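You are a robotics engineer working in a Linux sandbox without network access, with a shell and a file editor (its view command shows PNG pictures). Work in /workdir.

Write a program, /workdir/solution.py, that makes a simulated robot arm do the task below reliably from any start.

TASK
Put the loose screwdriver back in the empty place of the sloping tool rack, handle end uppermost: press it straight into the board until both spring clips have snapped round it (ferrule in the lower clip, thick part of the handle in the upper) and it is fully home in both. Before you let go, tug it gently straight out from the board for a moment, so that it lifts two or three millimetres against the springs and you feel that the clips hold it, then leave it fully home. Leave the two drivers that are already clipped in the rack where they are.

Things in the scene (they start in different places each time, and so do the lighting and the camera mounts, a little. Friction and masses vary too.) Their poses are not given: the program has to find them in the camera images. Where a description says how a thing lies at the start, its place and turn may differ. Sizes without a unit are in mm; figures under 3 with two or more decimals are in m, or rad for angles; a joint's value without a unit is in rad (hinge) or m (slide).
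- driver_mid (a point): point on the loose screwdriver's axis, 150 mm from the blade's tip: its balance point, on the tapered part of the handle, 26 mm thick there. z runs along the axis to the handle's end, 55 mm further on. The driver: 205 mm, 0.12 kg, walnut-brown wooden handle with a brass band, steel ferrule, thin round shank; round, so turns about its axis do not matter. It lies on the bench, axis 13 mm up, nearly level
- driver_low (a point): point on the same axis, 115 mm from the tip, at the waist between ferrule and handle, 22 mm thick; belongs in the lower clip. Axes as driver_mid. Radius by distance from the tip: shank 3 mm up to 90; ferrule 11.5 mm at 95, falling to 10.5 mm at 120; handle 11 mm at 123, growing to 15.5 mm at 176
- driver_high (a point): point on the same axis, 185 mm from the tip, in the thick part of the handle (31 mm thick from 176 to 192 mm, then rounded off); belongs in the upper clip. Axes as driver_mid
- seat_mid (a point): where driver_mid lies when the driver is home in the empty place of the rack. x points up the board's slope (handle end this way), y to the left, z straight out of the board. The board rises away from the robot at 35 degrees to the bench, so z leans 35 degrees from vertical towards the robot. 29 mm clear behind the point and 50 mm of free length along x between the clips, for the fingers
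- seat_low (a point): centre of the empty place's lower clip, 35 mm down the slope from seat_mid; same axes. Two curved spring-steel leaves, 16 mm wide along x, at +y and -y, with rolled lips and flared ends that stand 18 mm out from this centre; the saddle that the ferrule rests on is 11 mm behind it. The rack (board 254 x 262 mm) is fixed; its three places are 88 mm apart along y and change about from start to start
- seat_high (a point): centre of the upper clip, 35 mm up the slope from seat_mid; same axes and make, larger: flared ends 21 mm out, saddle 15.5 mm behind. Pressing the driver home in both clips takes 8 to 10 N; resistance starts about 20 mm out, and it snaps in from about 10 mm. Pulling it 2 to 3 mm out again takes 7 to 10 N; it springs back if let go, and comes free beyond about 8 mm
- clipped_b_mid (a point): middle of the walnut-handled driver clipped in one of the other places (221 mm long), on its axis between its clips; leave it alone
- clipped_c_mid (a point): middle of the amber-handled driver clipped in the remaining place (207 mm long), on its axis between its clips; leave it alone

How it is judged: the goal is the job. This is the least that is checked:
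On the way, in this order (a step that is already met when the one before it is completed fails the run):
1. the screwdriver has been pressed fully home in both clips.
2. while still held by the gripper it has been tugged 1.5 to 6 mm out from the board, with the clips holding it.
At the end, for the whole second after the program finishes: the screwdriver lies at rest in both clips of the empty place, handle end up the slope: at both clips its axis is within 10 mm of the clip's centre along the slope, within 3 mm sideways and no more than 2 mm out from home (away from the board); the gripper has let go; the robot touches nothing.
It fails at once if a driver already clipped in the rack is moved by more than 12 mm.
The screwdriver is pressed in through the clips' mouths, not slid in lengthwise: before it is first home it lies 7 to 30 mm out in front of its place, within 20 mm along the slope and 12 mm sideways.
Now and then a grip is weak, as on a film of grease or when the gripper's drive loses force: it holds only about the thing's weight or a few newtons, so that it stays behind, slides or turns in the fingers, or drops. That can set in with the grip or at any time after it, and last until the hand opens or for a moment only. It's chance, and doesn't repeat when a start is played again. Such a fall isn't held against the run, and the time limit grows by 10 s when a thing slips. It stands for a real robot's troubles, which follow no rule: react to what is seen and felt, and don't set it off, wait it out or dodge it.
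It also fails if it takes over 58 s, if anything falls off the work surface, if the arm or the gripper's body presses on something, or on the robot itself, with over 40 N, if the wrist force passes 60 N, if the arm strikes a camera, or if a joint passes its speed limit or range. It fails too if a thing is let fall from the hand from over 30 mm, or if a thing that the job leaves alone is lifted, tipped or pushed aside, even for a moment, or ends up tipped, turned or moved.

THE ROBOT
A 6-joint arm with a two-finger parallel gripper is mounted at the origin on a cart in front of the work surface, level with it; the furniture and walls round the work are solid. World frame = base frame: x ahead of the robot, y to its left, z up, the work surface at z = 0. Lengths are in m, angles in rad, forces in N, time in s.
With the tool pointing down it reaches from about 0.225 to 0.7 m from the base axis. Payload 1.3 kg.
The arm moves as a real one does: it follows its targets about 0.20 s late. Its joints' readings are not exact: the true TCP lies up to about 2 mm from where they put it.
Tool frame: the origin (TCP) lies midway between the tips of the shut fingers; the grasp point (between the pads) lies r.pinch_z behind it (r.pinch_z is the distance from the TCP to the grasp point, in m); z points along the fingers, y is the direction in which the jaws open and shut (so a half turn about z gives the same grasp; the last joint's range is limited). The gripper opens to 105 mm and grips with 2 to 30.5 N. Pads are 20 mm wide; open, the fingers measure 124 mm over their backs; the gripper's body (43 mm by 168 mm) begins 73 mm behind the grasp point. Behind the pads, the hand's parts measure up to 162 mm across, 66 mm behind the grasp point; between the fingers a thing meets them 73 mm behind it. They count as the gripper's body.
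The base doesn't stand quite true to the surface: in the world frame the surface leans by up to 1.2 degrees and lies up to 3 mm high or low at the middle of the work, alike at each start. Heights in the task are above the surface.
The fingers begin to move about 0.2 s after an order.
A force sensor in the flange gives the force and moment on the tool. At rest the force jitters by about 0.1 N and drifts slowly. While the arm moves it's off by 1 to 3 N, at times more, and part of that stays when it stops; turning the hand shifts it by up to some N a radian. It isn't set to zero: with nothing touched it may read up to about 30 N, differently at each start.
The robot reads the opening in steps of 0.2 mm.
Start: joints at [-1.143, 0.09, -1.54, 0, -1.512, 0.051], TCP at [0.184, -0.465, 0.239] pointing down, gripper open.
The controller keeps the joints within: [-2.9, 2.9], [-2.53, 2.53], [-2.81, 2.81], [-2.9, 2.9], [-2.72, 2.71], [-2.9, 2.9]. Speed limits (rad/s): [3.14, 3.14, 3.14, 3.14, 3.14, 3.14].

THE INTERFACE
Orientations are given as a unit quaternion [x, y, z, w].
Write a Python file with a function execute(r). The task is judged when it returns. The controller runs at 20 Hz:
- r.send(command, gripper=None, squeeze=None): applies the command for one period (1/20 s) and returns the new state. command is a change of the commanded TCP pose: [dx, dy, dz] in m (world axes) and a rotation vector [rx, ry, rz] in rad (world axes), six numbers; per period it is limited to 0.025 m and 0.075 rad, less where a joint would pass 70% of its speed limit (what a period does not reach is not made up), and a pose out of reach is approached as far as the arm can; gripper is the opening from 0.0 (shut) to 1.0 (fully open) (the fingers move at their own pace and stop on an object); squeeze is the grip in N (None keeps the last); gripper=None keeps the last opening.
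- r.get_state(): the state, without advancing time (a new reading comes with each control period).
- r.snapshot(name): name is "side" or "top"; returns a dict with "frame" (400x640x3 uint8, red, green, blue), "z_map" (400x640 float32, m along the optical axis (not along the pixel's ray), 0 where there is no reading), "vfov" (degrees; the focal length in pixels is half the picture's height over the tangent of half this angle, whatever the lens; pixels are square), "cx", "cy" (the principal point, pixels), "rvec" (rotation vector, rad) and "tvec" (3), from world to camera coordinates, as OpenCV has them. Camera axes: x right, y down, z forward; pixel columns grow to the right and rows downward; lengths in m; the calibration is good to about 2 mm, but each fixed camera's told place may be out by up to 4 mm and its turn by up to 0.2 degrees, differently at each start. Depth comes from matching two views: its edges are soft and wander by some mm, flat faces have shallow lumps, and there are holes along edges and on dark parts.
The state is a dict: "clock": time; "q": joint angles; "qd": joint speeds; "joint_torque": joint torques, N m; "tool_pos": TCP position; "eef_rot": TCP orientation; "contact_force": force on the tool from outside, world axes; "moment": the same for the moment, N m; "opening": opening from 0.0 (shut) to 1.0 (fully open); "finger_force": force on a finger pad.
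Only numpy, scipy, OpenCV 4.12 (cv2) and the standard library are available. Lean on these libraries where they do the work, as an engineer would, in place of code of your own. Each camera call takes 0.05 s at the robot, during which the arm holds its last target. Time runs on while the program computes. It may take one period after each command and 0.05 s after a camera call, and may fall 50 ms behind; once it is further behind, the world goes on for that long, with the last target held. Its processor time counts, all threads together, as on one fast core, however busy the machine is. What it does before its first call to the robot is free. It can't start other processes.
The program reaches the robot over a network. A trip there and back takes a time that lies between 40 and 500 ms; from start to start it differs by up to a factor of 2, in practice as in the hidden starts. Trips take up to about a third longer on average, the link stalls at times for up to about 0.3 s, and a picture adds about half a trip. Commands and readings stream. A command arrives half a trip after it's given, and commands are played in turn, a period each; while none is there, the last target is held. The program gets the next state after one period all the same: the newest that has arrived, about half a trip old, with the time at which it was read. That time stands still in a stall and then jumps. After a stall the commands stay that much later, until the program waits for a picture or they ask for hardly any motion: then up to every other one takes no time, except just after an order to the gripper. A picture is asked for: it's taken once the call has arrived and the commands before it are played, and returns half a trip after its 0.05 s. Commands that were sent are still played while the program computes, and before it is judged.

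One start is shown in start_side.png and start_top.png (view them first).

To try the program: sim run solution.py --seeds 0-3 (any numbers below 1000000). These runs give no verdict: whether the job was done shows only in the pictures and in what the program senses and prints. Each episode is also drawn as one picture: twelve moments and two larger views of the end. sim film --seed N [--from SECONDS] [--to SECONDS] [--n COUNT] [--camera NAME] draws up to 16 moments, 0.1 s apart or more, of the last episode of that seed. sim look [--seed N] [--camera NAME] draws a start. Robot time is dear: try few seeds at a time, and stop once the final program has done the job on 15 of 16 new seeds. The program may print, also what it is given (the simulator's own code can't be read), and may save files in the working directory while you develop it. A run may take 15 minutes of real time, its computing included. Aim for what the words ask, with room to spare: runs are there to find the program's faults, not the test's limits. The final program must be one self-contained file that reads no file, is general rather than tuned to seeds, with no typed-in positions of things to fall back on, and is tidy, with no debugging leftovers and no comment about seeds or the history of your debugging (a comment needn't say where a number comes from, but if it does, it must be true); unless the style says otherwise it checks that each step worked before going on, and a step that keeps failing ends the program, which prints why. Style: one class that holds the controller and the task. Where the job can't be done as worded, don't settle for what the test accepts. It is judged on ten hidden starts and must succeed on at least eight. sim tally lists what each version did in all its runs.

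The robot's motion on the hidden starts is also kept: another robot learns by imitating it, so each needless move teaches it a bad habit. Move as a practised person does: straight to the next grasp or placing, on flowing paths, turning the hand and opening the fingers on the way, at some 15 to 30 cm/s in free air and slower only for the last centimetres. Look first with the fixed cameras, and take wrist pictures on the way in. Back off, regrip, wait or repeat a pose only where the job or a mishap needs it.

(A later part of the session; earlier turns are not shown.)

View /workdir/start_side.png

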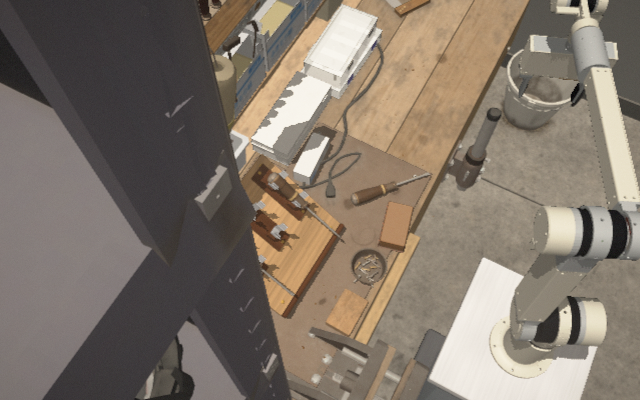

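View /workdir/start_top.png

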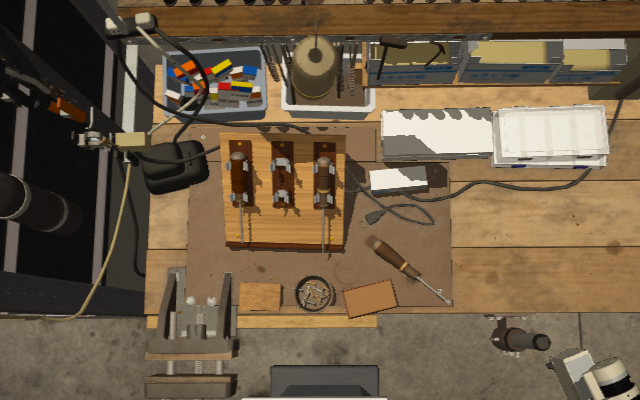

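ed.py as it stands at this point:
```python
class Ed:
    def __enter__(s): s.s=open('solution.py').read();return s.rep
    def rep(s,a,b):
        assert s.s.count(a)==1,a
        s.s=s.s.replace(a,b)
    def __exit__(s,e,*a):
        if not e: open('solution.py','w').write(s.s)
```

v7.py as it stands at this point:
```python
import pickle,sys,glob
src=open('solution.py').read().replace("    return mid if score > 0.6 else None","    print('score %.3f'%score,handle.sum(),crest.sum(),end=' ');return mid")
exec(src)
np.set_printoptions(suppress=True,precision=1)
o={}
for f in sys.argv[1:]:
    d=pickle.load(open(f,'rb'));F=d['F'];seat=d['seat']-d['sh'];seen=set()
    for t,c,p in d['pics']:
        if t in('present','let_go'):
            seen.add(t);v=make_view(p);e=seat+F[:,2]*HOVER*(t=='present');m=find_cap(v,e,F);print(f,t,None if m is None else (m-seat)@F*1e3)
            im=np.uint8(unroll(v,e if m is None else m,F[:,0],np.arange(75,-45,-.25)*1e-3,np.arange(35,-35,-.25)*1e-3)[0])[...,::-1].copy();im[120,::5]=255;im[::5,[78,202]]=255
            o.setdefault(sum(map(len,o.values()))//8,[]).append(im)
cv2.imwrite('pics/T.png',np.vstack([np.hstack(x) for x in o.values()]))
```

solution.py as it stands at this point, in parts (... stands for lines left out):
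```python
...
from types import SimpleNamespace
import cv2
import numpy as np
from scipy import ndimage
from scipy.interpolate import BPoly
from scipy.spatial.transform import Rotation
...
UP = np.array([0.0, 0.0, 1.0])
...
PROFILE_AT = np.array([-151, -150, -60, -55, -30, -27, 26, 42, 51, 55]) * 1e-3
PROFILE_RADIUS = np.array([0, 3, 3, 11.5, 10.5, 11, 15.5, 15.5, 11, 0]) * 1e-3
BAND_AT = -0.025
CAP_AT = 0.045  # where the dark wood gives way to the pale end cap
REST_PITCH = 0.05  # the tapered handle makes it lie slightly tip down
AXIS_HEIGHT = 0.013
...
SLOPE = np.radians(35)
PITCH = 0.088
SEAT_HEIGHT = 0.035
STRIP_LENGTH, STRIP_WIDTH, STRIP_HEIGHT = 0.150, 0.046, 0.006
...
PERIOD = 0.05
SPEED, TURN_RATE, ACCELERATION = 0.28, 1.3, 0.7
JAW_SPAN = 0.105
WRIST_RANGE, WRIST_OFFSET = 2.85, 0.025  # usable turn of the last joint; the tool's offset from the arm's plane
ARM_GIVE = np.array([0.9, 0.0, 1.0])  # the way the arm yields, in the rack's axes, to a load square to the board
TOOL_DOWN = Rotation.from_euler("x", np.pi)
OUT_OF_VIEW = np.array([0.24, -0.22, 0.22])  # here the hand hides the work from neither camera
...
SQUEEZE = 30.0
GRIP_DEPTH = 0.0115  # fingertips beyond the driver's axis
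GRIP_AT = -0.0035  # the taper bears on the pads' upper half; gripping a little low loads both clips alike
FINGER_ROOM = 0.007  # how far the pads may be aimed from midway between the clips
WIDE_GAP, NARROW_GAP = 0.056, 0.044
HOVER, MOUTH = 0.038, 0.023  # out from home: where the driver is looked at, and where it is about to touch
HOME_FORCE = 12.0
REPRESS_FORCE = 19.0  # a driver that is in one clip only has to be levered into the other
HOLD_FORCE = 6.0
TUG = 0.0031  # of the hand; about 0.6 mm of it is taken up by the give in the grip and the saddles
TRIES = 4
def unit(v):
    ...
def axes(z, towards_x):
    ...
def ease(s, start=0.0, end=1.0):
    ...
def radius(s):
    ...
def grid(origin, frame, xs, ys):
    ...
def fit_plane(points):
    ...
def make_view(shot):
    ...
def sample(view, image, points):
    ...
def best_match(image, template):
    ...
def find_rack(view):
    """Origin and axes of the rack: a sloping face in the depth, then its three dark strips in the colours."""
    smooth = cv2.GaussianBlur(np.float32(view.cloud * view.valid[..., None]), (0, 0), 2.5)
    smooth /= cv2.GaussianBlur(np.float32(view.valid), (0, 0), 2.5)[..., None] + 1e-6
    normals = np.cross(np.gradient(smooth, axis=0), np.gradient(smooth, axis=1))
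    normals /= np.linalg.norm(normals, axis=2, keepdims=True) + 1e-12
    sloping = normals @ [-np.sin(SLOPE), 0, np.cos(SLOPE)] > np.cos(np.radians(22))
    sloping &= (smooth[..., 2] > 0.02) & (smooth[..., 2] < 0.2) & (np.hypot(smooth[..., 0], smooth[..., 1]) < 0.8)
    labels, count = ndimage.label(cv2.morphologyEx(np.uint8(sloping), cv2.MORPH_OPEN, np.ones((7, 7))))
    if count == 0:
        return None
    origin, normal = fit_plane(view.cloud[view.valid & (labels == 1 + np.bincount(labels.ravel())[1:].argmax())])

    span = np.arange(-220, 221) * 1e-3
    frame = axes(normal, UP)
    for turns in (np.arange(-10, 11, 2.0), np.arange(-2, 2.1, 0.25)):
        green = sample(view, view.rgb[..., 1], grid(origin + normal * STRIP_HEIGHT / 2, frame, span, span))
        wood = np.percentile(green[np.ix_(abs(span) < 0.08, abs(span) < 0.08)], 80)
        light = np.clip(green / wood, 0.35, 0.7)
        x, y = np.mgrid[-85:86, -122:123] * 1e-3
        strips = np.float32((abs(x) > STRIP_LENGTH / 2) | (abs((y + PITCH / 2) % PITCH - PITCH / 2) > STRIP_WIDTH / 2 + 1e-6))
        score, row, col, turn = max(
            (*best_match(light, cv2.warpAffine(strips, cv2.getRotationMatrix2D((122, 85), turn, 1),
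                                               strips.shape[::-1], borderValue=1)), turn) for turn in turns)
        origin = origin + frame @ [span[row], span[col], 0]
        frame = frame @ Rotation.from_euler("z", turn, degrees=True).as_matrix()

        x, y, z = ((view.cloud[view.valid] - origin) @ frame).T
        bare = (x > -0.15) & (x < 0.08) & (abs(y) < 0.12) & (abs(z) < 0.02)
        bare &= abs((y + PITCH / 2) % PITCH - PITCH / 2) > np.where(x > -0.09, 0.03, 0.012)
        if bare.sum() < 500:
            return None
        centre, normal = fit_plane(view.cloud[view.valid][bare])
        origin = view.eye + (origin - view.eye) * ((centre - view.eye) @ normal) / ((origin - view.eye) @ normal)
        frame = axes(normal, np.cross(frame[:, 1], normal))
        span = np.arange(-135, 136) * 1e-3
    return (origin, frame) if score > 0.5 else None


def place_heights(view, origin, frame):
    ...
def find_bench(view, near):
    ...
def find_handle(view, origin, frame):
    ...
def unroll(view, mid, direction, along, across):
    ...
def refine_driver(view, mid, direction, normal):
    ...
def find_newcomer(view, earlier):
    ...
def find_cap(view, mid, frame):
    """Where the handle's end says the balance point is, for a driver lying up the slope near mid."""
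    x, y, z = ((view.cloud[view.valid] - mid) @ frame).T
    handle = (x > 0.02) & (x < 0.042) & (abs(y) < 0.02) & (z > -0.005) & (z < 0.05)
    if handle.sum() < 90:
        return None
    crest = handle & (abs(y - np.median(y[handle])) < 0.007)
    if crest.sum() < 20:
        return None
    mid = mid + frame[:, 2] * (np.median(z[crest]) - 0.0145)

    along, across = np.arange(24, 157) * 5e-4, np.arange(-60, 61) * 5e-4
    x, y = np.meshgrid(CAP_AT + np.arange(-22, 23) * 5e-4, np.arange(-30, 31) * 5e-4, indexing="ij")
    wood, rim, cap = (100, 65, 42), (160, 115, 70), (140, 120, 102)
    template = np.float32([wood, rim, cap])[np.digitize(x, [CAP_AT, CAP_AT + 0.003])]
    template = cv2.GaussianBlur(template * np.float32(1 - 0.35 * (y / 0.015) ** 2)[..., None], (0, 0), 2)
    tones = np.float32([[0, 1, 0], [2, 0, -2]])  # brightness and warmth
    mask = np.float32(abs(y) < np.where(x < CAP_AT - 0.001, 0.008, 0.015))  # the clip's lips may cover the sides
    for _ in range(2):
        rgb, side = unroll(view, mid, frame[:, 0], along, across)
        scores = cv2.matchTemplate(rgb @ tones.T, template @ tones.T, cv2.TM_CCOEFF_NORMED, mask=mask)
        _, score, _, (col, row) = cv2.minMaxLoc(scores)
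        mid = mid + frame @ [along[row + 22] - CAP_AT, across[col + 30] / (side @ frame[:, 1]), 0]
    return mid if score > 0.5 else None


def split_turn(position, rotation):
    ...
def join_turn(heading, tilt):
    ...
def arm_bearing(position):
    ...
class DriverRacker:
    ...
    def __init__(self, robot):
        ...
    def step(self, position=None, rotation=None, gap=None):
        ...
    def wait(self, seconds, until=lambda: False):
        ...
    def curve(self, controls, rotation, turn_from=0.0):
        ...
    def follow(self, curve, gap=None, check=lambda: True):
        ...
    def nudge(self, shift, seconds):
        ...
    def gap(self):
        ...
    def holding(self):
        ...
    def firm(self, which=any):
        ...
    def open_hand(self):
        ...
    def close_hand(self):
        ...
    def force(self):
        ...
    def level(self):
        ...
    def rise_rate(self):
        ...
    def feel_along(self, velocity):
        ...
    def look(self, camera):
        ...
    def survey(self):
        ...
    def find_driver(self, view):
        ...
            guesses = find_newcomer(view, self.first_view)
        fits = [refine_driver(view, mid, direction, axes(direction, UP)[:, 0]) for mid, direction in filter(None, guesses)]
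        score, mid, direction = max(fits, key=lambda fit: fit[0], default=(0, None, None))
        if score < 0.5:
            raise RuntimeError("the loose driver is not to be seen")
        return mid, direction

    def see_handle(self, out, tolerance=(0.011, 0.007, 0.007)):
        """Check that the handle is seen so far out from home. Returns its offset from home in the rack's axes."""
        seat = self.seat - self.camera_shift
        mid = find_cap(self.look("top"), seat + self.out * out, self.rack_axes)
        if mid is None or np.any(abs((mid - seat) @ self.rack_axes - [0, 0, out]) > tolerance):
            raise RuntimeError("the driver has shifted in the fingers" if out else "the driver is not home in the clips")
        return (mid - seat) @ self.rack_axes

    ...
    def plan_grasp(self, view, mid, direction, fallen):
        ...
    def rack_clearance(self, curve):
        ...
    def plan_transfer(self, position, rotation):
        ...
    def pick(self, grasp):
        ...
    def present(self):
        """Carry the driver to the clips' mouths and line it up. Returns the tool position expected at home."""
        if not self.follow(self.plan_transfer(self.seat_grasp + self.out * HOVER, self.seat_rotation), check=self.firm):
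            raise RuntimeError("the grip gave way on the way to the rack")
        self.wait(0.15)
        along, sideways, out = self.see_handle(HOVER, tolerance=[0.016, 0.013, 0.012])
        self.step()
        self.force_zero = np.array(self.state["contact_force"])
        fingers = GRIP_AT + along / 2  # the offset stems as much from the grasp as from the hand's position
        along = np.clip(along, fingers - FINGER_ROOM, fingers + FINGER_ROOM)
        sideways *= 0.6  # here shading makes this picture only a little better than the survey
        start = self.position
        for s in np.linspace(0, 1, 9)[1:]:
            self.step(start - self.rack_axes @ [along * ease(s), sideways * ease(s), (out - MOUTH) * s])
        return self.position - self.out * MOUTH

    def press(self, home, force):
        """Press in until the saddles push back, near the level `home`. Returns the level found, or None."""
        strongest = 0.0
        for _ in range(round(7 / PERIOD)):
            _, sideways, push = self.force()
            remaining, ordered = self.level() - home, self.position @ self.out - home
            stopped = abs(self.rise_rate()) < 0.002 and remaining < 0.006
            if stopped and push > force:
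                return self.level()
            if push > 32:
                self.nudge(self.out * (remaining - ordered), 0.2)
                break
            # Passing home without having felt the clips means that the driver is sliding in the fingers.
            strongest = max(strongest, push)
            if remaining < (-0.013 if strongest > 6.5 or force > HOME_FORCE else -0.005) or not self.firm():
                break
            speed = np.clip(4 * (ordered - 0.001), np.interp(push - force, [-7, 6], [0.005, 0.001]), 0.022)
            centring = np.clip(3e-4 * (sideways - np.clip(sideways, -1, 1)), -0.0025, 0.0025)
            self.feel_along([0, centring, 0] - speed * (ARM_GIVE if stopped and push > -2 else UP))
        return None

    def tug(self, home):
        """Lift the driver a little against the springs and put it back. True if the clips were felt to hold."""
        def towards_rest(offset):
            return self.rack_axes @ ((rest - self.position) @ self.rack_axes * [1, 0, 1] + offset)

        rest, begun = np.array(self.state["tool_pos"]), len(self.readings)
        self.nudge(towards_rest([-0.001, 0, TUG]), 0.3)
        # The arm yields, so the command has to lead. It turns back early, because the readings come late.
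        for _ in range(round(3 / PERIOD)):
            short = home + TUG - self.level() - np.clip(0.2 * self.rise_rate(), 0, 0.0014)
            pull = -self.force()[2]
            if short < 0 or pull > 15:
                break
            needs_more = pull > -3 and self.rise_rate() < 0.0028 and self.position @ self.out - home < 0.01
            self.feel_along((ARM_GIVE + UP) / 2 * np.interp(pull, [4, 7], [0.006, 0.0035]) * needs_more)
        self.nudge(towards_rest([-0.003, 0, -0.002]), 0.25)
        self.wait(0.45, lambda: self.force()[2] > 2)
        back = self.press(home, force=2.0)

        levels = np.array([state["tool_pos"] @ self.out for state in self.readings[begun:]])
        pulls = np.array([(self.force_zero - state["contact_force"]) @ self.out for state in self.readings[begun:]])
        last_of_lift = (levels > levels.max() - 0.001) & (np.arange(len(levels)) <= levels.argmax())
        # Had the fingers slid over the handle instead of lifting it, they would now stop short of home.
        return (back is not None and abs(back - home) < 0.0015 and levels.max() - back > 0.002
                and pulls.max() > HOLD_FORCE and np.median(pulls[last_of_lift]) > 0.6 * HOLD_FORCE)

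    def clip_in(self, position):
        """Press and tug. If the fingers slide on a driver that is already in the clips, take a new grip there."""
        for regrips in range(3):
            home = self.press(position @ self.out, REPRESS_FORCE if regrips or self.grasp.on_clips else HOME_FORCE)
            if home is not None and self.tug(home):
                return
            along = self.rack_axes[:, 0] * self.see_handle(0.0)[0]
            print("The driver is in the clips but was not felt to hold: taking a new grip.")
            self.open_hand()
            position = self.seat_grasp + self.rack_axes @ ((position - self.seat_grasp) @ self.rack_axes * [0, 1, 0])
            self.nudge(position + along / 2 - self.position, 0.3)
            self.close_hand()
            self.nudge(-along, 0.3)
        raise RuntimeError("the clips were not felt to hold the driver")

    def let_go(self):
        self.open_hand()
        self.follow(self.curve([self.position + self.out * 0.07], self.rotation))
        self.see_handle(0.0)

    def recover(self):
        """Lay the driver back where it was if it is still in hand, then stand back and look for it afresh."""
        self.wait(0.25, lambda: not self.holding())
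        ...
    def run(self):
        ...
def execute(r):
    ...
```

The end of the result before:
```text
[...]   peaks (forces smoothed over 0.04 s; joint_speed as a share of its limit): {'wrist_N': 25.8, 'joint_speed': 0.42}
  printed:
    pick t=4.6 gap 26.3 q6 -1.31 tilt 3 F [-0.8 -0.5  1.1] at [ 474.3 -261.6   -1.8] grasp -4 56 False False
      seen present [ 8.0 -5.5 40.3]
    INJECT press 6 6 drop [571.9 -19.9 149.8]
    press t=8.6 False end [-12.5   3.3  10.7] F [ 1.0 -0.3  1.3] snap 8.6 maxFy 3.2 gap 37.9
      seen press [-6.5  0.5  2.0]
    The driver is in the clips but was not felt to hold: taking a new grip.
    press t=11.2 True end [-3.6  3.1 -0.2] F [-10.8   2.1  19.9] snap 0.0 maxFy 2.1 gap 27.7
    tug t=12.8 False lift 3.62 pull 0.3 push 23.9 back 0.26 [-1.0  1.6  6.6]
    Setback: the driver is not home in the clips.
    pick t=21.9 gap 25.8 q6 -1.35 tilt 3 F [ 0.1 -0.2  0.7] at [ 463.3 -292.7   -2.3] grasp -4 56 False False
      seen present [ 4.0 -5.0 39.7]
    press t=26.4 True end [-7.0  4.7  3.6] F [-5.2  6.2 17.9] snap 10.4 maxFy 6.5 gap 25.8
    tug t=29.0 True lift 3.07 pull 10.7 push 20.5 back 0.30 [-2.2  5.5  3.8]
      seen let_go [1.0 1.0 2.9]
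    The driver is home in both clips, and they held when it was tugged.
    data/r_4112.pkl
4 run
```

```bash
cd /workdir; cat > v7.py <<'E'
import pickle,sys,glob
src=open('solution.py').read().replace("    return mid if score > 0.5 else None","    print('score %.2f'%score,handle.sum(),end=' ');return mid")
exec(src)
np.set_printoptions(suppress=True,precision=1)
o=[]
for f in sys.argv[2:]:
    d=pickle.load(open(f,'rb'));F=d['F'];seat=d['seat']-d['sh']
    for t,c,p in d['pics']:
        if t==sys.argv[1]:
            v=make_view(p);e=seat+F[:,2]*HOVER*(t=='present');m=find_cap(v,e,F);print(f,t,None if m is None else (m-seat)@F*1e3)
            if m is None: continue
            im=np.uint8(unroll(v,m,F[:,0],np.arange(75,-5,-.25)*1e-3,np.arange(28,-28,-.25)*1e-3)[0])[...,::-1].copy();im[120,::5]=255;im[::5,[50,174]]=255
            cv2.putText(im,f[7:11],(0,15),0,.6,(255,0,0),2);o.append(im)
            if t!='present':break
o+=[o[0]*0]*(-len(o)%8)
cv2.imwrite('pics/T.png',np.vstack([np.hstack(o[i:i+8]) for i in range(0,len(o),8)]))
E
python3 v7.py present data/r_*.pkl
```

View /workdir/pics/T.png

```text
score 0.84 154 data/r_3547.pkl present [-2.   0.5 38.9]
data/r_3675.pkl present None
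score 0.75 136 data/r_3675.pkl present [ 5.  -2.  36.6]
score 0.87 143 data/r_3691.pkl present [-1.  -2.  38.6]
score 0.74 137 data/r_3822.pkl present [-2.5  3.5 35.9]
score 0.74 137 data/r_4112.pkl present [ 8.  -5.5 40.3]
score 0.74 125 data/r_4112.pkl present [ 4.  -5.  39.7]
score 0.78 138 data/r_4234.pkl present [ 1.  -2.  37.4]
score 0.77 117 data/r_4343.pkl present [ 4.   1.5 37.9]
score 0.80 130 data/r_4383.pkl present [ 0.  -1.  39.2]
score 0.82 145 data/r_4550.pkl present [-3.  -5.5 37.4]
score 0.80 126 data/r_4731.pkl present [ 1.5 -2.  38.6]
score 0.87 123 data/r_4754.pkl present [ 3.  -4.6 40. ]
score 0.80 146 data/r_4947.pkl present [-7.5 -6.  36.9]
score 0.86 135 data/r_5009.pkl present [-2.5 -7.1 37.7]
score 0.81 158 data/r_5190.pkl present [-2.  -2.5 39.6]
score 0.78 121 data/r_5693.pkl present [ 0.   1.  36.1]
score 0.71 145 data/r_6124.pkl present [ 2.  -1.  37.6]
score 0.88 131 data/r_7073.pkl present [ 1.   0.5 38.2]
score 0.88 120 data/r_7460.pkl present [-0.5 -2.  36.4]
score 0.76 129 data/r_7511.pkl present [ 1.5 -1.  35.5]
```

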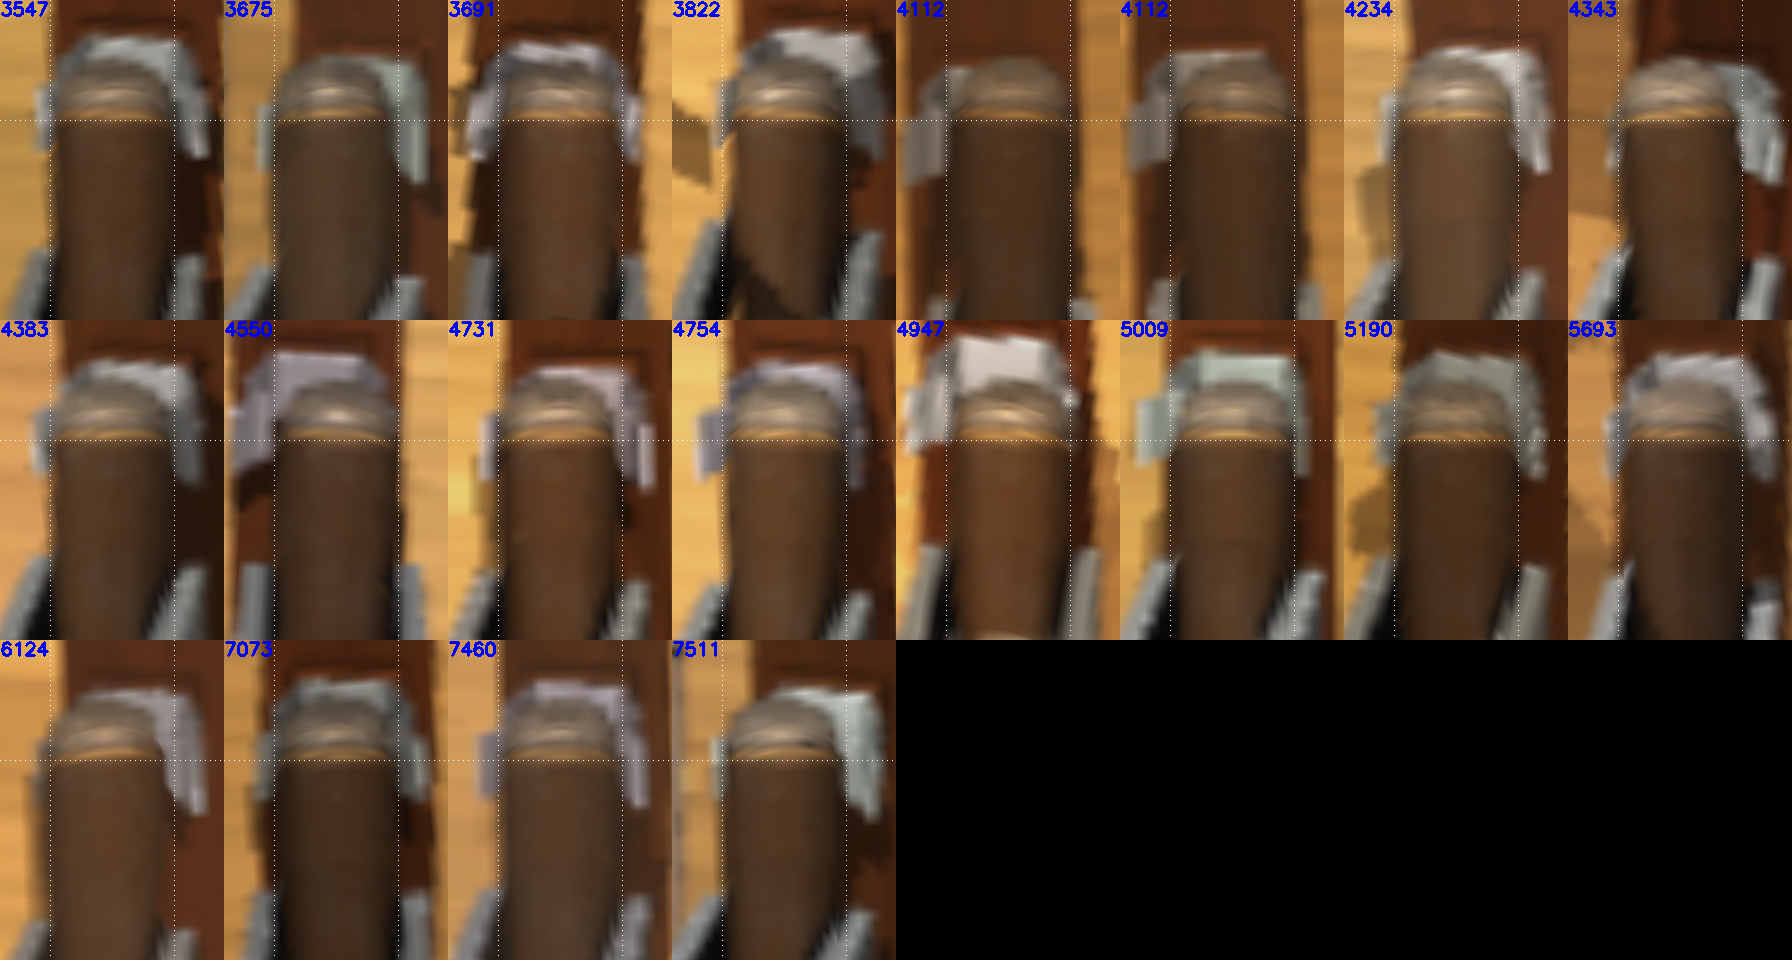

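```bash
cd /workdir; python3 - <<'E'
from ed import Ed
with Ed() as rep:
    rep("along / 2  # the offset stems as much from the grasp as from the hand's position","along / 3  # most of the offset is the driver's in the hand, the rest the hand's own")
    rep("        strongest = 0.0\n","        start, strongest = self.position, 0.0\n")
    rep("""            self.feel_along([0, centring, 0] - speed * (ARM_GIVE if stopped and push > -2 else UP))
""","""            yielding = stopped and push > -2 and (start - self.position) @ self.rack_axes[:, 0] < 0.0025
            self.feel_along([0, centring, 0] - speed * (ARM_GIVE if yielding else UP))
""")
    rep("tolerance=(0.011, 0.007, 0.007)","tolerance=(0.012, 0.007, 0.007)")
    rep("""        self.see_handle(0.0)

    def recover""","""        along = self.see_handle(0.0, tolerance=(0.009, 0.007, 0.007))[0]
        print(f"Let go: the driver is seen in its place, {along * 1e3:+.1f} mm along the slope.")

    def recover""")
    rep("    def let_go(self):\n",'    def let_go(self):\n        """Open, draw straight back and check that the driver has stayed in its place."""\n')
    rep("""        # Had the fingers slid over""","""        print(f"Tug: the hand lifted {(levels.max() - home) * 1e3:.1f} mm against up to {pulls.max():.1f} N.")
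        # Had the fingers slid over""")
E
sed -n '1,50p;205,600p' solution.py; awk 'length>120{print FILENAME": "FNR}' solution.py
```

```text
"""Put the loose screwdriver back into the empty spring clips of the sloping rack."""
from types import SimpleNamespace

import cv2
import numpy as np
from scipy import ndimage
from scipy.interpolate import BPoly
from scipy.spatial.transform import Rotation

cv2.setNumThreads(1)

UP = np.array([0.0, 0.0, 1.0])

# The driver, measured along its axis from the balance point towards the handle's end.
PROFILE_AT = np.array([-151, -150, -60, -55, -30, -27, 26, 42, 51, 55]) * 1e-3
PROFILE_RADIUS = np.array([0, 3, 3, 11.5, 10.5, 11, 15.5, 15.5, 11, 0]) * 1e-3
BAND_AT = -0.025
CAP_AT = 0.045  # where the dark wood gives way to the pale end cap
REST_PITCH = 0.05  # the tapered handle makes it lie slightly tip down
AXIS_HEIGHT = 0.013

# The rack, measured from the board's face behind the middle place.
SLOPE = np.radians(35)
PITCH = 0.088
SEAT_HEIGHT = 0.035
STRIP_LENGTH, STRIP_WIDTH, STRIP_HEIGHT = 0.150, 0.046, 0.006

# The robot.
PERIOD = 0.05
SPEED, TURN_RATE, ACCELERATION = 0.28, 1.3, 0.7
JAW_SPAN = 0.105
WRIST_RANGE, WRIST_OFFSET = 2.85, 0.025  # usable turn of the last joint; the tool's offset from the arm's plane
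ARM_GIVE = np.array([0.9, 0.0, 1.0])  # the way the arm yields, in the rack's axes, to a load square to the board
TOOL_DOWN = Rotation.from_euler("x", np.pi)
OUT_OF_VIEW = np.array([0.24, -0.22, 0.22])  # here the hand hides the work from neither camera

# The job.
SQUEEZE = 30.0
GRIP_DEPTH = 0.0115  # fingertips beyond the driver's axis
GRIP_AT = -0.0035  # the taper bears on the pads' upper half; gripping a little low loads both clips alike
FINGER_ROOM = 0.007  # how far the pads may be aimed from midway between the clips
WIDE_GAP, NARROW_GAP = 0.056, 0.044
HOVER, MOUTH = 0.038, 0.023  # out from home: where the driver is looked at, and where it is about to touch
HOME_FORCE = 12.0
REPRESS_FORCE = 19.0  # a driver that is in one clip only has to be levered into the other
HOLD_FORCE = 6.0
TUG = 0.0031  # of the hand; about 0.6 mm of it is taken up by the give in the grip and the saddles
TRIES = 4


        score, row, col = best_match(rgb[round_band] @ [0.5, 1, -1], ring)
        band_along, band_across = along[round_band][row], across[col]
        ridge = -ndimage.gaussian_filter1d(rgb[shank][..., 2], 4, axis=1, order=2)
        slants = np.arange(-0.18, 0.18, 0.002)
        cols = col + slants[:, None] * (along[shank] - band_along) / 5e-4
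        rows = np.broadcast_to(np.arange(shank.sum()), cols.shape)
        slant = slants[ndimage.map_coordinates(ridge, [rows, cols], order=1).sum(axis=1).argmax()]
        band = mid + direction * band_along + left * band_across
        direction = unit(direction + left * slant)
        mid = band - direction * BAND_AT
    return score, mid, direction


def find_newcomer(view, earlier):
    """Rough poses, either way round, of handle-sized things that were not there in an earlier view."""
    nearer = cv2.medianBlur(np.float32((earlier.depth - view.depth) * (view.valid & earlier.valid)), 5) > 0.011
    labels, _ = ndimage.label(cv2.morphologyEx(np.uint8(nearer), cv2.MORPH_OPEN, np.ones((5, 5))))
    sizes = np.bincount(labels.ravel())
    poses = []
    for label in np.flatnonzero((sizes > 200) & (sizes < 1500)):
        points = view.cloud[(labels == label) & view.valid & (ndimage.distance_transform_edt(labels == label) > 2)]
        centre = points.mean(axis=0)
        if 0 < centre[2] < 0.22:
            direction = np.linalg.eigh(np.cov(points.T))[1][:, 2]
            centre -= unit(view.eye - centre) * 0.011
            poses += [(centre, unit(way * direction - REST_PITCH * axes(direction, UP)[:, 0])) for way in (1, -1)]
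    return poses


def find_cap(view, mid, frame):
    """Where the handle's end says the balance point is, for a driver lying up the slope near mid."""
    x, y, z = ((view.cloud[view.valid] - mid) @ frame).T
    handle = (x > 0.02) & (x < 0.042) & (abs(y) < 0.02) & (z > -0.005) & (z < 0.05)
    if handle.sum() < 90:
        return None
    crest = handle & (abs(y - np.median(y[handle])) < 0.007)
    if crest.sum() < 20:
        return None
    mid = mid + frame[:, 2] * (np.median(z[crest]) - 0.0145)

    along, across = np.arange(24, 157) * 5e-4, np.arange(-60, 61) * 5e-4
    x, y = np.meshgrid(CAP_AT + np.arange(-22, 23) * 5e-4, np.arange(-30, 31) * 5e-4, indexing="ij")
    wood, rim, cap = (100, 65, 42), (160, 115, 70), (140, 120, 102)
    template = np.float32([wood, rim, cap])[np.digitize(x, [CAP_AT, CAP_AT + 0.003])]
    template = cv2.GaussianBlur(template * np.float32(1 - 0.35 * (y / 0.015) ** 2)[..., None], (0, 0), 2)
    tones = np.float32([[0, 1, 0], [2, 0, -2]])  # brightness and warmth
    mask = np.float32(abs(y) < np.where(x < CAP_AT - 0.001, 0.008, 0.015))  # the clip's lips may cover the sides
    for _ in range(2):
        rgb, side = unroll(view, mid, frame[:, 0], along, across)
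        scores = cv2.matchTemplate(rgb @ tones.T, template @ tones.T, cv2.TM_CCOEFF_NORMED, mask=mask)
        _, score, _, (col, row) = cv2.minMaxLoc(scores)
        mid = mid + frame @ [along[row + 22] - CAP_AT, across[col + 30] / (side @ frame[:, 1]), 0]
    return mid if score > 0.5 else None


def split_turn(position, rotation):
    """A tool orientation as a heading, counted the way the last joint can turn, and a tilt from vertical."""
    tilt = Rotation.align_vectors([rotation.apply(UP)], [-UP])[0]
    x_axis = (tilt.inv() * rotation).apply([1, 0, 0])
    turn = np.arctan2(x_axis[1], x_axis[0]) - arm_bearing(position)
    return arm_bearing(position) + (turn + np.pi) % (2 * np.pi) - np.pi, tilt.as_rotvec()


def join_turn(heading, tilt):
    return Rotation.from_rotvec(tilt) * Rotation.from_rotvec(np.multiply.outer(heading, UP)) * TOOL_DOWN


def arm_bearing(position):
    return np.arctan2(position[1], position[0]) + np.arcsin(WRIST_OFFSET / np.hypot(*position[:2]))


class DriverRacker:
    """The arm's controller and the task. A step that did not work raises RuntimeError with the reason."""

    def __init__(self, robot):
        self.robot = robot
        self.state = robot.get_state()
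        self.fresh = True  # False while the link stalls
        self.readings = [self.state]
        self.position = np.array(self.state["tool_pos"])  # commanded pose
        self.rotation = Rotation.from_quat(self.state["eef_rot"])
        self.force_zero = np.array(self.state["contact_force"])
        self.first_view = self.camera_shift = self.bench = None
        self.rack_origin = self.rack_axes = self.out = self.seat = None
        self.seat_grasp = self.seat_rotation = self.bench_grasp = self.grasp = None
        self.places = [GRIP_AT, 0.002, -0.007, 0.015, -0.02, 0.03, -0.04]  # where a fallen driver may be gripped

    # Control

    def step(self, position=None, rotation=None, gap=None):
        """Command a pose, and perhaps a gap between the fingers, for one period."""
        position = self.position if position is None else position
        rotation = self.rotation if rotation is None else rotation
        change = np.r_[position - self.position, (rotation * self.rotation.inv()).as_rotvec()]
        state = self.robot.send(change, gripper=None if gap is None else gap / JAW_SPAN, squeeze=SQUEEZE)
        self.fresh = state["clock"] > self.state["clock"]
        self.state, self.position, self.rotation = state, position, rotation
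        if self.fresh:
            self.readings.append(state)

    def wait(self, seconds, until=lambda: False):
        for _ in range(round(seconds / PERIOD)):
            self.step()
            if until():
                return True
        return False

    def curve(self, controls, rotation, turn_from=0.0):
        """Poses along a Bezier curve from the commanded pose; the hand has turned before the last stretch."""
        s = np.linspace(0, 1, 120)
        points = BPoly(np.array([self.position, *controls])[:, None], [0, 1])(s)
        heading0, tilt0 = split_turn(self.position, self.rotation)
        heading1, tilt1 = split_turn(points[-1], rotation)
        share = ease(s, turn_from, 0.8)
        return points, heading0 + share * (heading1 - heading0), tilt0 + share[:, None] * (tilt1 - tilt0)

    def follow(self, curve, gap=None, check=lambda: True):
        """Run along a curve, slowly at its end. Brakes and returns False if the check fails on the way."""
        points, headings, tilts = curve
        poses = np.column_stack(curve)
        turns = np.linalg.norm(np.diff(poses[:, 3:], axis=0), axis=1)
        lengths = np.hypot(np.linalg.norm(np.diff(points, axis=0), axis=1), turns * SPEED / TURN_RATE)
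        marks = np.r_[0, np.cumsum(lengths)]
        usual_force = np.array(self.state["contact_force"])
        done, speed, good = 0.0, 0.0, True
        while done < marks[-1]:
            left = marks[-1] - done
            good = good and check()
            speed += ACCELERATION * PERIOD * (1 if good else -2)
            speed = min(speed, SPEED, np.sqrt(2 * ACCELERATION * left), 0.025 + 3.5 * left)
            if speed <= 0:
                break
            done += speed * PERIOD
            pose = np.array([np.interp(done, marks, column) for column in poses.T])
            self.step(pose[:3], join_turn(pose[3], pose[4:]), gap)
            gap = None
            jolt = self.state["contact_force"] - usual_force
            usual_force += 0.05 * jolt
            if np.linalg.norm(jolt) > 22:
                self.nudge(self.state["tool_pos"] - self.position, 0.3)
                raise RuntimeError("the hand ran into something")
        return good

    def nudge(self, shift, seconds):
        start = self.position
        for share in ease(np.linspace(0, 1, round(seconds / PERIOD) + 1)[1:]):
            self.step(start + shift * share)

    def gap(self):
        return self.state["opening"] * JAW_SPAN

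    def holding(self):
        return 0.004 < self.gap() < 0.038

    def firm(self, which=any):
        """Whether any (or all) of the last few readings show a full squeeze on something as thick as the handle."""
        return which(0.02 < state["opening"] * JAW_SPAN < 0.033 and state["finger_force"] > 0.7 * SQUEEZE
                     for state in self.readings[-3:])

    def open_hand(self):
        self.step(gap=NARROW_GAP)
        if not self.wait(2.0, lambda: self.gap() > NARROW_GAP - 0.005):
            raise RuntimeError("the fingers did not open")

    def close_hand(self):
        """Shut the fingers on the handle, once more if they do not squeeze properly."""
        for _ in range(2):
            self.step(gap=0.0)
            if self.wait(1.5, lambda: self.firm(all)):
                return
            self.open_hand()
        raise RuntimeError("the fingers got no firm hold of the handle")

    def force(self):
        """Force on the tool along the rack's axes."""
        return (self.state["contact_force"] - self.force_zero) @ self.rack_axes

    def level(self):
        """Measured position of the tool along the board's normal."""
        return self.state["tool_pos"] @ self.out

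    def rise_rate(self):
        earlier, latest = self.readings[-3], self.readings[-1]
        return (latest["tool_pos"] - earlier["tool_pos"]) @ self.out / (latest["clock"] - earlier["clock"])

    def feel_along(self, velocity):
        """One period's move at a velocity in the rack's axes; none while no readings arrive."""
        self.step(self.position + self.rack_axes @ velocity * PERIOD * self.fresh)

    # Looking

    def look(self, camera):
        return make_view(self.robot.snapshot(camera))

    def survey(self):
        """Find the empty place and the loose driver. The two cameras' calibration errors are averaged."""
        top, side = self.look("top"), self.look("side")
        rack = find_rack(top)
        if rack is None:
            raise RuntimeError("the rack is not to be seen")
        heights = place_heights(top, *rack)
        if heights.min() > 0.025:
            raise RuntimeError("the rack shows no empty place")
        self.bench = find_bench(top, rack[0])
        mid, direction = self.find_driver(top)

        origin, frame = find_bench(side, rack[0])
        up = frame[:, 2]
        score, other_mid, _ = refine_driver(side, mid + up * (AXIS_HEIGHT - (mid - origin) @ up), direction, up)
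        agree = score > 0.4 and np.linalg.norm(other_mid - mid) < 0.02
        self.camera_shift = (other_mid - mid) / 2 if agree else np.zeros(3)
        self.first_view = top
        self.rack_origin, self.rack_axes, self.out = rack[0] + self.camera_shift, rack[1], rack[1][:, 2]
        self.seat = self.rack_origin + self.rack_axes @ [0, (heights.argmin() - 1) * PITCH, SEAT_HEIGHT]
        self.seat_grasp = self.seat + self.rack_axes @ [GRIP_AT, 0, -GRIP_DEPTH]
        self.seat_rotation = Rotation.from_matrix(axes(-self.out, self.rack_axes[:, 0]))
        self.bench_grasp = self.plan_grasp(top, mid, direction, fallen=False)
        return self.bench_grasp

    def find_driver(self, view):
        """The loose driver's balance point and direction: flat on the bench, or wherever it has fallen."""
        guesses = [find_handle(view, *self.bench)]
        if self.first_view is not None and guesses[0] is None:
            guesses = find_newcomer(view, self.first_view)
        fits = [refine_driver(view, mid, direction, axes(direction, UP)[:, 0]) for mid, direction in filter(None, guesses)]
        score, mid, direction = max(fits, key=lambda fit: fit[0], default=(0, None, None))
        if score < 0.5:
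            raise RuntimeError("the loose driver is not to be seen")
        return mid, direction

    def see_handle(self, out, tolerance=(0.012, 0.007, 0.007)):
        """Check that the handle is seen so far out from home. Returns its offset from home in the rack's axes."""
        seat = self.seat - self.camera_shift
        mid = find_cap(self.look("top"), seat + self.out * out, self.rack_axes)
        if mid is None or np.any(abs((mid - seat) @ self.rack_axes - [0, 0, out]) > tolerance):
            raise RuntimeError("the driver has shifted in the fingers" if out else "the driver is not home in the clips")
        return (mid - seat) @ self.rack_axes

    # Planning

    def plan_grasp(self, view, mid, direction, fallen):
        """The grasp, x towards the handle's end, that best clears what is round the driver.

        A fallen driver may have rolled up against low things, and may have to be gripped off centre.
        """
        offset = (mid + self.camera_shift - self.seat) @ self.rack_axes
        if np.all(abs(offset) < [0.007, 0.006, 0.025]) and direction @ self.rack_axes[:, 0] > 0.9:
            return SimpleNamespace(position=self.seat_grasp + self.out * offset[2], rotation=self.seat_rotation,
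                                   place=GRIP_AT, gap=NARROW_GAP, cramped=False, on_clips=True)

        bench_origin, bench_axes = self.bench
        raised = (view.cloud - bench_origin) @ bench_axes[:, 2] > (0.011 if fallen else 0.032)
        near = view.cloud[view.valid & raised & (np.linalg.norm(view.cloud - mid, axis=2) < 0.18)] - mid
        near = near[np.linalg.norm(np.cross(near, direction), axis=1) > radius(near @ direction) + 0.006]
        upright = Rotation.from_matrix(axes(axes(direction, -UP)[:, 0], direction))
        options = []
        for lean in np.radians([0, -8, 8, -16, 16, -24, 24]):
            rotation = upright * Rotation.from_euler("x", lean)
            depth = GRIP_DEPTH - 0.018 * abs(lean)
            local = rotation.inv().apply(near)
            for rank, place in enumerate(self.places if fallen else [GRIP_AT]):
                x, y, z = (local[abs(local[:, 0] - place) < 0.028] - [place, 0, depth]).T
                body_hits = np.sum((abs(y) < 0.092) & (z < -0.07))
                for squeezed, gap in enumerate((WIDE_GAP, NARROW_GAP, 2 * radius(place + 0.01) + 0.009)):
                    finger_hits = np.sum((abs(x) < 0.014) & (abs(y) < gap / 2 + 0.012) & (z < 0))
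                    cost = body_hits + finger_hits + 3 * rank + 4 * squeezed + 60 * abs(lean)
                    position = mid + self.camera_shift + rotation.apply([place, 0, depth])
                    options.append(SimpleNamespace(cost=cost, position=position, rotation=rotation, place=place, gap=gap,
                                                   cramped=cost >= 4, on_clips=False))
        grasp = min(options, key=lambda option: option.cost)
        # Where the last joint cannot turn far enough, the closing jaws turn the driver the rest of the way.
        heading, tilt = split_turn(grasp.position, grasp.rotation)
        bearing, reach = arm_bearing(grasp.position), WRIST_RANGE - 0.6 * np.linalg.norm(tilt)
        grasp.rotation = join_turn(np.clip(heading, bearing - reach, bearing + reach), tilt)
        grasp.gap += 0.025 * max(abs(heading - bearing) - reach, 0)
        return grasp

    def rack_clearance(self, curve):
        """Least distance of the carried driver and the hand from the rack, away from the curve's ends."""
        points, headings, tilts = curve
        outline = [[x, 0, 0] for x in np.linspace(-0.155, 0.06, 8)] + [[0, y, -0.075] for y in (-0.085, 0.085)]
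        world = points[:, None] + np.einsum("nij,kj->nki", join_turn(headings, tilts).as_matrix(), outline)
        x, y, z = ((world - self.rack_origin) @ self.rack_axes).T
        board = np.max([x - 0.095, -0.175 - x, abs(y) - 0.133, z - 0.01], axis=0)
        handles = np.max([x - 0.065, -0.06 - x, abs(y) - 0.112, z - 0.056], axis=0)
        shanks = np.max([x, -0.175 - x, abs(y) - 0.092, z - 0.039], axis=0)
        from_ends = np.minimum(*(np.linalg.norm(points - end, axis=1) for end in points[[0, -1]]))
        return np.min([board, handles, shanks], axis=0)[:, from_ends > 0.06].min(initial=1.0)

    def plan_transfer(self, position, rotation):
        """The lowest arc that leaves and arrives along the fingers and keeps the driver off the rack."""
        leave, arrive = -self.rotation.apply(UP), -rotation.apply(UP)
        curves = []
        for top in (0.18, 0.21, 0.25, 0.3):
            first = self.position + leave * max(top - self.position[2], 0.05)
            last = position + arrive * max(top - position[2], 0.07)
            for rise, descent in ((1, 1), (2, 1), (1, 2), (3, 1), (1, 3)):
                controls = [first] * rise + [last] * descent + [position + arrive * 0.04, position]
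                curves.append(self.curve(controls, rotation, turn_from=0.04))
        clearances = np.array([self.rack_clearance(curve) for curve in curves])
        return curves[np.argmax(clearances >= min(0.022, clearances.max() - 0.004))]

    # The task

    def pick(self, grasp):
        """Go to the driver and grip it; in a cramped spot, feel the way down for the last centimetres."""
        self.grasp = grasp
        back = -grasp.rotation.apply(UP)
        end = grasp.position + back * 0.032 * grasp.cramped
        self.follow(self.curve([end + back * max(0.2 - end[2], 0.14), end + back * 0.1, end], grasp.rotation), gap=grasp.gap)
        if grasp.cramped:
            free = np.array(self.state["contact_force"])
            while (self.position - grasp.position) @ back > 0:
                self.step(self.position - back * 0.022 * PERIOD * self.fresh)
                if (self.state["contact_force"] - free) @ back > 5:
                    self.nudge(back * ((self.state["tool_pos"] - self.position) @ back), 0.1)
                    break
            if (self.position - grasp.position) @ back > 0.007:
                self.places = [place for place in self.places if place != grasp.place]
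                raise RuntimeError("the fingers met something beside the driver")
        self.force_zero = np.array(self.state["contact_force"])
        self.close_hand()
        if abs(grasp.place - GRIP_AT) > 0.007:
            raise RuntimeError("the driver had to be gripped off centre to get it out")

    def present(self):
        """Carry the driver to the clips' mouths and line it up. Returns the tool position expected at home."""
        if not self.follow(self.plan_transfer(self.seat_grasp + self.out * HOVER, self.seat_rotation), check=self.firm):
            raise RuntimeError("the grip gave way on the way to the rack")
        self.wait(0.15)
        along, sideways, out = self.see_handle(HOVER, tolerance=[0.016, 0.013, 0.012])
        self.step()
        self.force_zero = np.array(self.state["contact_force"])
        fingers = GRIP_AT + along / 3  # most of the offset is the driver's in the hand, the rest the hand's own
        along = np.clip(along, fingers - FINGER_ROOM, fingers + FINGER_ROOM)
        sideways *= 0.6  # here shading makes this picture only a little better than the survey
        start = self.position
        for s in np.linspace(0, 1, 9)[1:]:
            self.step(start - self.rack_axes @ [along * ease(s), sideways * ease(s), (out - MOUTH) * s])
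        return self.position - self.out * MOUTH

    def press(self, home, force):
        """Press in until the saddles push back, near the level `home`. Returns the level found, or None."""
        start, strongest = self.position, 0.0
        for _ in range(round(7 / PERIOD)):
            _, sideways, push = self.force()
            remaining, ordered = self.level() - home, self.position @ self.out - home
            stopped = abs(self.rise_rate()) < 0.002 and remaining < 0.006
            if stopped and push > force:
                return self.level()
            if push > 32:
                self.nudge(self.out * (remaining - ordered), 0.2)
                break
            # Passing home without having felt the clips means that the driver is sliding in the fingers.
            strongest = max(strongest, push)
            if remaining < (-0.013 if strongest > 6.5 or force > HOME_FORCE else -0.005) or not self.firm():
                break
            speed = np.clip(4 * (ordered - 0.001), np.interp(push - force, [-7, 6], [0.005, 0.001]), 0.022)
            centring = np.clip(3e-4 * (sideways - np.clip(sideways, -1, 1)), -0.0025, 0.0025)
            yielding = stopped and push > -2 and (start - self.position) @ self.rack_axes[:, 0] < 0.0025
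            self.feel_along([0, centring, 0] - speed * (ARM_GIVE if yielding else UP))
        return None

    def tug(self, home):
        """Lift the driver a little against the springs and put it back. True if the clips were felt to hold."""
        def towards_rest(offset):
            return self.rack_axes @ ((rest - self.position) @ self.rack_axes * [1, 0, 1] + offset)

        rest, begun = np.array(self.state["tool_pos"]), len(self.readings)
        self.nudge(towards_rest([-0.001, 0, TUG]), 0.3)
        # The arm yields, so the command has to lead. It turns back early, because the readings come late.
        for _ in range(round(3 / PERIOD)):
            short = home + TUG - self.level() - np.clip(0.2 * self.rise_rate(), 0, 0.0014)
            pull = -self.force()[2]
            if short < 0 or pull > 15:
                break
            needs_more = pull > -3 and self.rise_rate() < 0.0028 and self.position @ self.out - home < 0.01
            self.feel_along((ARM_GIVE + UP) / 2 * np.interp(pull, [4, 7], [0.006, 0.0035]) * needs_more)
        self.nudge(towards_rest([-0.003, 0, -0.002]), 0.25)
        self.wait(0.45, lambda: self.force()[2] > 2)
        back = self.press(home, force=2.0)

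        levels = np.array([state["tool_pos"] @ self.out for state in self.readings[begun:]])
        pulls = np.array([(self.force_zero - state["contact_force"]) @ self.out for state in self.readings[begun:]])
        last_of_lift = (levels > levels.max() - 0.001) & (np.arange(len(levels)) <= levels.argmax())
        print(f"Tug: the hand lifted {(levels.max() - home) * 1e3:.1f} mm against up to {pulls.max():.1f} N.")
        # Had the fingers slid over the handle instead of lifting it, they would now stop short of home.
        return (back is not None and abs(back - home) < 0.0015 and levels.max() - back > 0.002
                and pulls.max() > HOLD_FORCE and np.median(pulls[last_of_lift]) > 0.6 * HOLD_FORCE)

    def clip_in(self, position):
        """Press and tug. If the fingers slide on a driver that is already in the clips, take a new grip there."""
        for regrips in range(3):
            home = self.press(position @ self.out, REPRESS_FORCE if regrips or self.grasp.on_clips else HOME_FORCE)
            if home is not None and self.tug(home):
                return
solution.py: 131
solution.py: 429
solution.py: 440
solution.py: 472
solution.py: 514
```

```bash
cd /workdir; python3 - <<'E'
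from ed import Ed
with Ed() as rep:
    rep("        self.readings = [self.state]\n","        self.readings = [self.state]\n        self.told_to_shut = False\n")
    rep("""        if self.fresh:
            self.readings.append(state)
""","""        if self.fresh:
            self.readings.append(state)
        if gap is not None:
            self.told_to_shut = gap == 0
""")
    rep("return 0.004 < self.gap() < 0.038","return self.told_to_shut and self.gap() > 0.004")
    rep("self.position, 0.3)\n                raise","self.position, 0.45)\n                raise")
    rep("""        curves = []
""","""        stride = 0.02 + 2 * np.linalg.norm((position - self.position)[:2])
        curves = []
""")
    rep("leave * max(top - self.position[2], 0.05)","leave * min(max(top - self.position[2], 0.05), stride)")
    rep("arrive * max(top - position[2], 0.07)","arrive * min(max(top - position[2], 0.07), stride)")
    rep("""        strips = np.float32((abs(x) > STRIP_LENGTH / 2) | (abs((y + PITCH / 2) % PITCH - PITCH / 2) > STRIP_WIDTH / 2 + 1e-6))""",
        """        strips = np.float32((abs(x) > STRIP_LENGTH / 2) | (off_place(y) > STRIP_WIDTH / 2 + 1e-6))""")
    rep("abs((y + PITCH / 2) % PITCH - PITCH / 2) > np.where","off_place(y) > np.where")
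    rep("def grid(",'''def off_place(y):
    """Sideways distance from the centre line of the nearest place in the rack."""
    return abs((y + PITCH / 2) % PITCH - PITCH / 2)


def grid(''')
    rep("[:, 0]) for mid, direction in filter","[:, 0])\n                for mid, direction in filter")
    rep('"the driver has shifted in the fingers" if out else "the driver is not home in the clips"','"the driver has slipped in the hand" if out else "the driver is not home in the clips"')
    rep("place=place, gap=gap,\n                                                   cramped","place=place,\n                                                   gap=gap, cramped")
    rep("""        self.follow(self.curve([end + back * max(0.2 - end[2], 0.14), end + back * 0.1, end], grasp.rotation), gap=grasp.gap)""",
"""        controls = [end + back * max(0.2 - end[2], 0.14), end + back * 0.1, end]
        self.follow(self.curve(controls, grasp.rotation), gap=grasp.gap)""")
E
awk 'length>120{print FILENAME": "FNR}' solution.py; sim run solution.py --seeds 100-107
```

```text
seed 100: ran (16.52 s, 0.45 s of it while the program computed)
  peaks (forces smoothed over 0.04 s; joint_speed as a share of its limit): {'wrist_N': 23.75, 'joint_speed': 0.48}
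  printed:
    Tug: the hand lifted 2.4 mm against up to 11.9 N.
    Let go: the driver is seen in its place, +0.0 mm along the slope.
    The driver is home in both clips, and they held when it was tugged.
seed 101: ran (16.81 s, 0.44 s of it while the program computed)
  peaks (forces smoothed over 0.04 s; joint_speed as a share of its limit): {'wrist_N': 19.28, 'joint_speed': 0.45}
  printed:
    Tug: the hand lifted 3.5 mm against up to 8.8 N.
    Let go: the driver is seen in its place, +6.0 mm along the slope.
    The driver is home in both clips, and they held when it was tugged.
seed 102: ran (16.01 s, 0.42 s of it while the program computed)
  peaks (forces smoothed over 0.04 s; joint_speed as a share of its limit): {'wrist_N': 16.98, 'joint_speed': 0.54}
  printed:
    Tug: the hand lifted 2.4 mm against up to 8.6 N.
    Let go: the driver is seen in its place, +7.0 mm along the slope.
    The driver is home in both clips, and they held when it was tugged.
seed 103: ran (5.57 s, 1.57 s of it while the program computed)
  peaks (forces smoothed over 0.04 s; joint_speed as a share of its limit): {'wrist_N': 0.02, 'joint_speed': 0.0}
  printed:
    Setback: the loose driver is not to be seen.
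    Setback: the loose driver is not to be seen.
    Setback: the loose driver is not to be seen.
    Setback: the loose driver is not to be seen.
    Giving up after 4 tries: the loose driver is not to be seen.
seed 104: ran (15.07 s, 0.37 s of it while the program computed)
  peaks (forces smoothed over 0.04 s; joint_speed as a share of its limit): {'wrist_N': 16.94, 'joint_speed': 0.54}
  printed:
    Tug: the hand lifted 2.8 mm against up to 11.1 N.
    Let go: the driver is seen in its place, +0.5 mm along the slope.
    The driver is home in both clips, and they held when it was tugged.
seed 105: ran (17.69 s, 0.51 s of it while the program computed)
  peaks (forces smoothed over 0.04 s; joint_speed as a share of its limit): {'wrist_N': 17.24, 'joint_speed': 0.47}
  printed:
    Tug: the hand lifted 3.1 mm against up to 10.2 N.
    Let go: the driver is seen in its place, +4.5 mm along the slope.
    The driver is home in both clips, and they held when it was tugged.
seed 106: ran (16.02 s, 0.42 s of it while the program computed)
  peaks (forces smoothed over 0.04 s; joint_speed as a share of its limit): {'wrist_N': 14.51, 'joint_speed': 0.53}
  printed:
    Tug: the hand lifted 3.2 mm against up to 11.6 N.
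    Let go: the driver is seen in its place, +2.5 mm along the slope.
    The driver is home in both clips, and they held when it was tugged.
seed 107: ran (15.77 s, 0.39 s of it while the program computed)
  peaks (forces smoothed over 0.04 s; joint_speed as a share of its limit): {'wrist_N': 13.71, 'joint_speed': 0.35}
  printed:
    Tug: the hand lifted 3.0 mm against up to 10.6 N.
    Let go: the driver is seen in its place, +3.0 mm along the slope.
    The driver is home in both clips, and they held when it was tugged.
seed 100 drawn, picture: /workdir/pics/film_61_100.png
seed 101 drawn, picture: /workdir/pics/film_61_101.png
seed 102 drawn, picture: /workdir/pics/film_61_102.png
seed 104 drawn, picture: /workdir/pics/film_61_104.png
seed 105 drawn, picture: /workdir/pics/film_61_105.png
seed 106 drawn, picture: /workdir/pics/film_61_106.png
seed 107 drawn, picture: /workdir/pics/film_61_107.png
8 run
```

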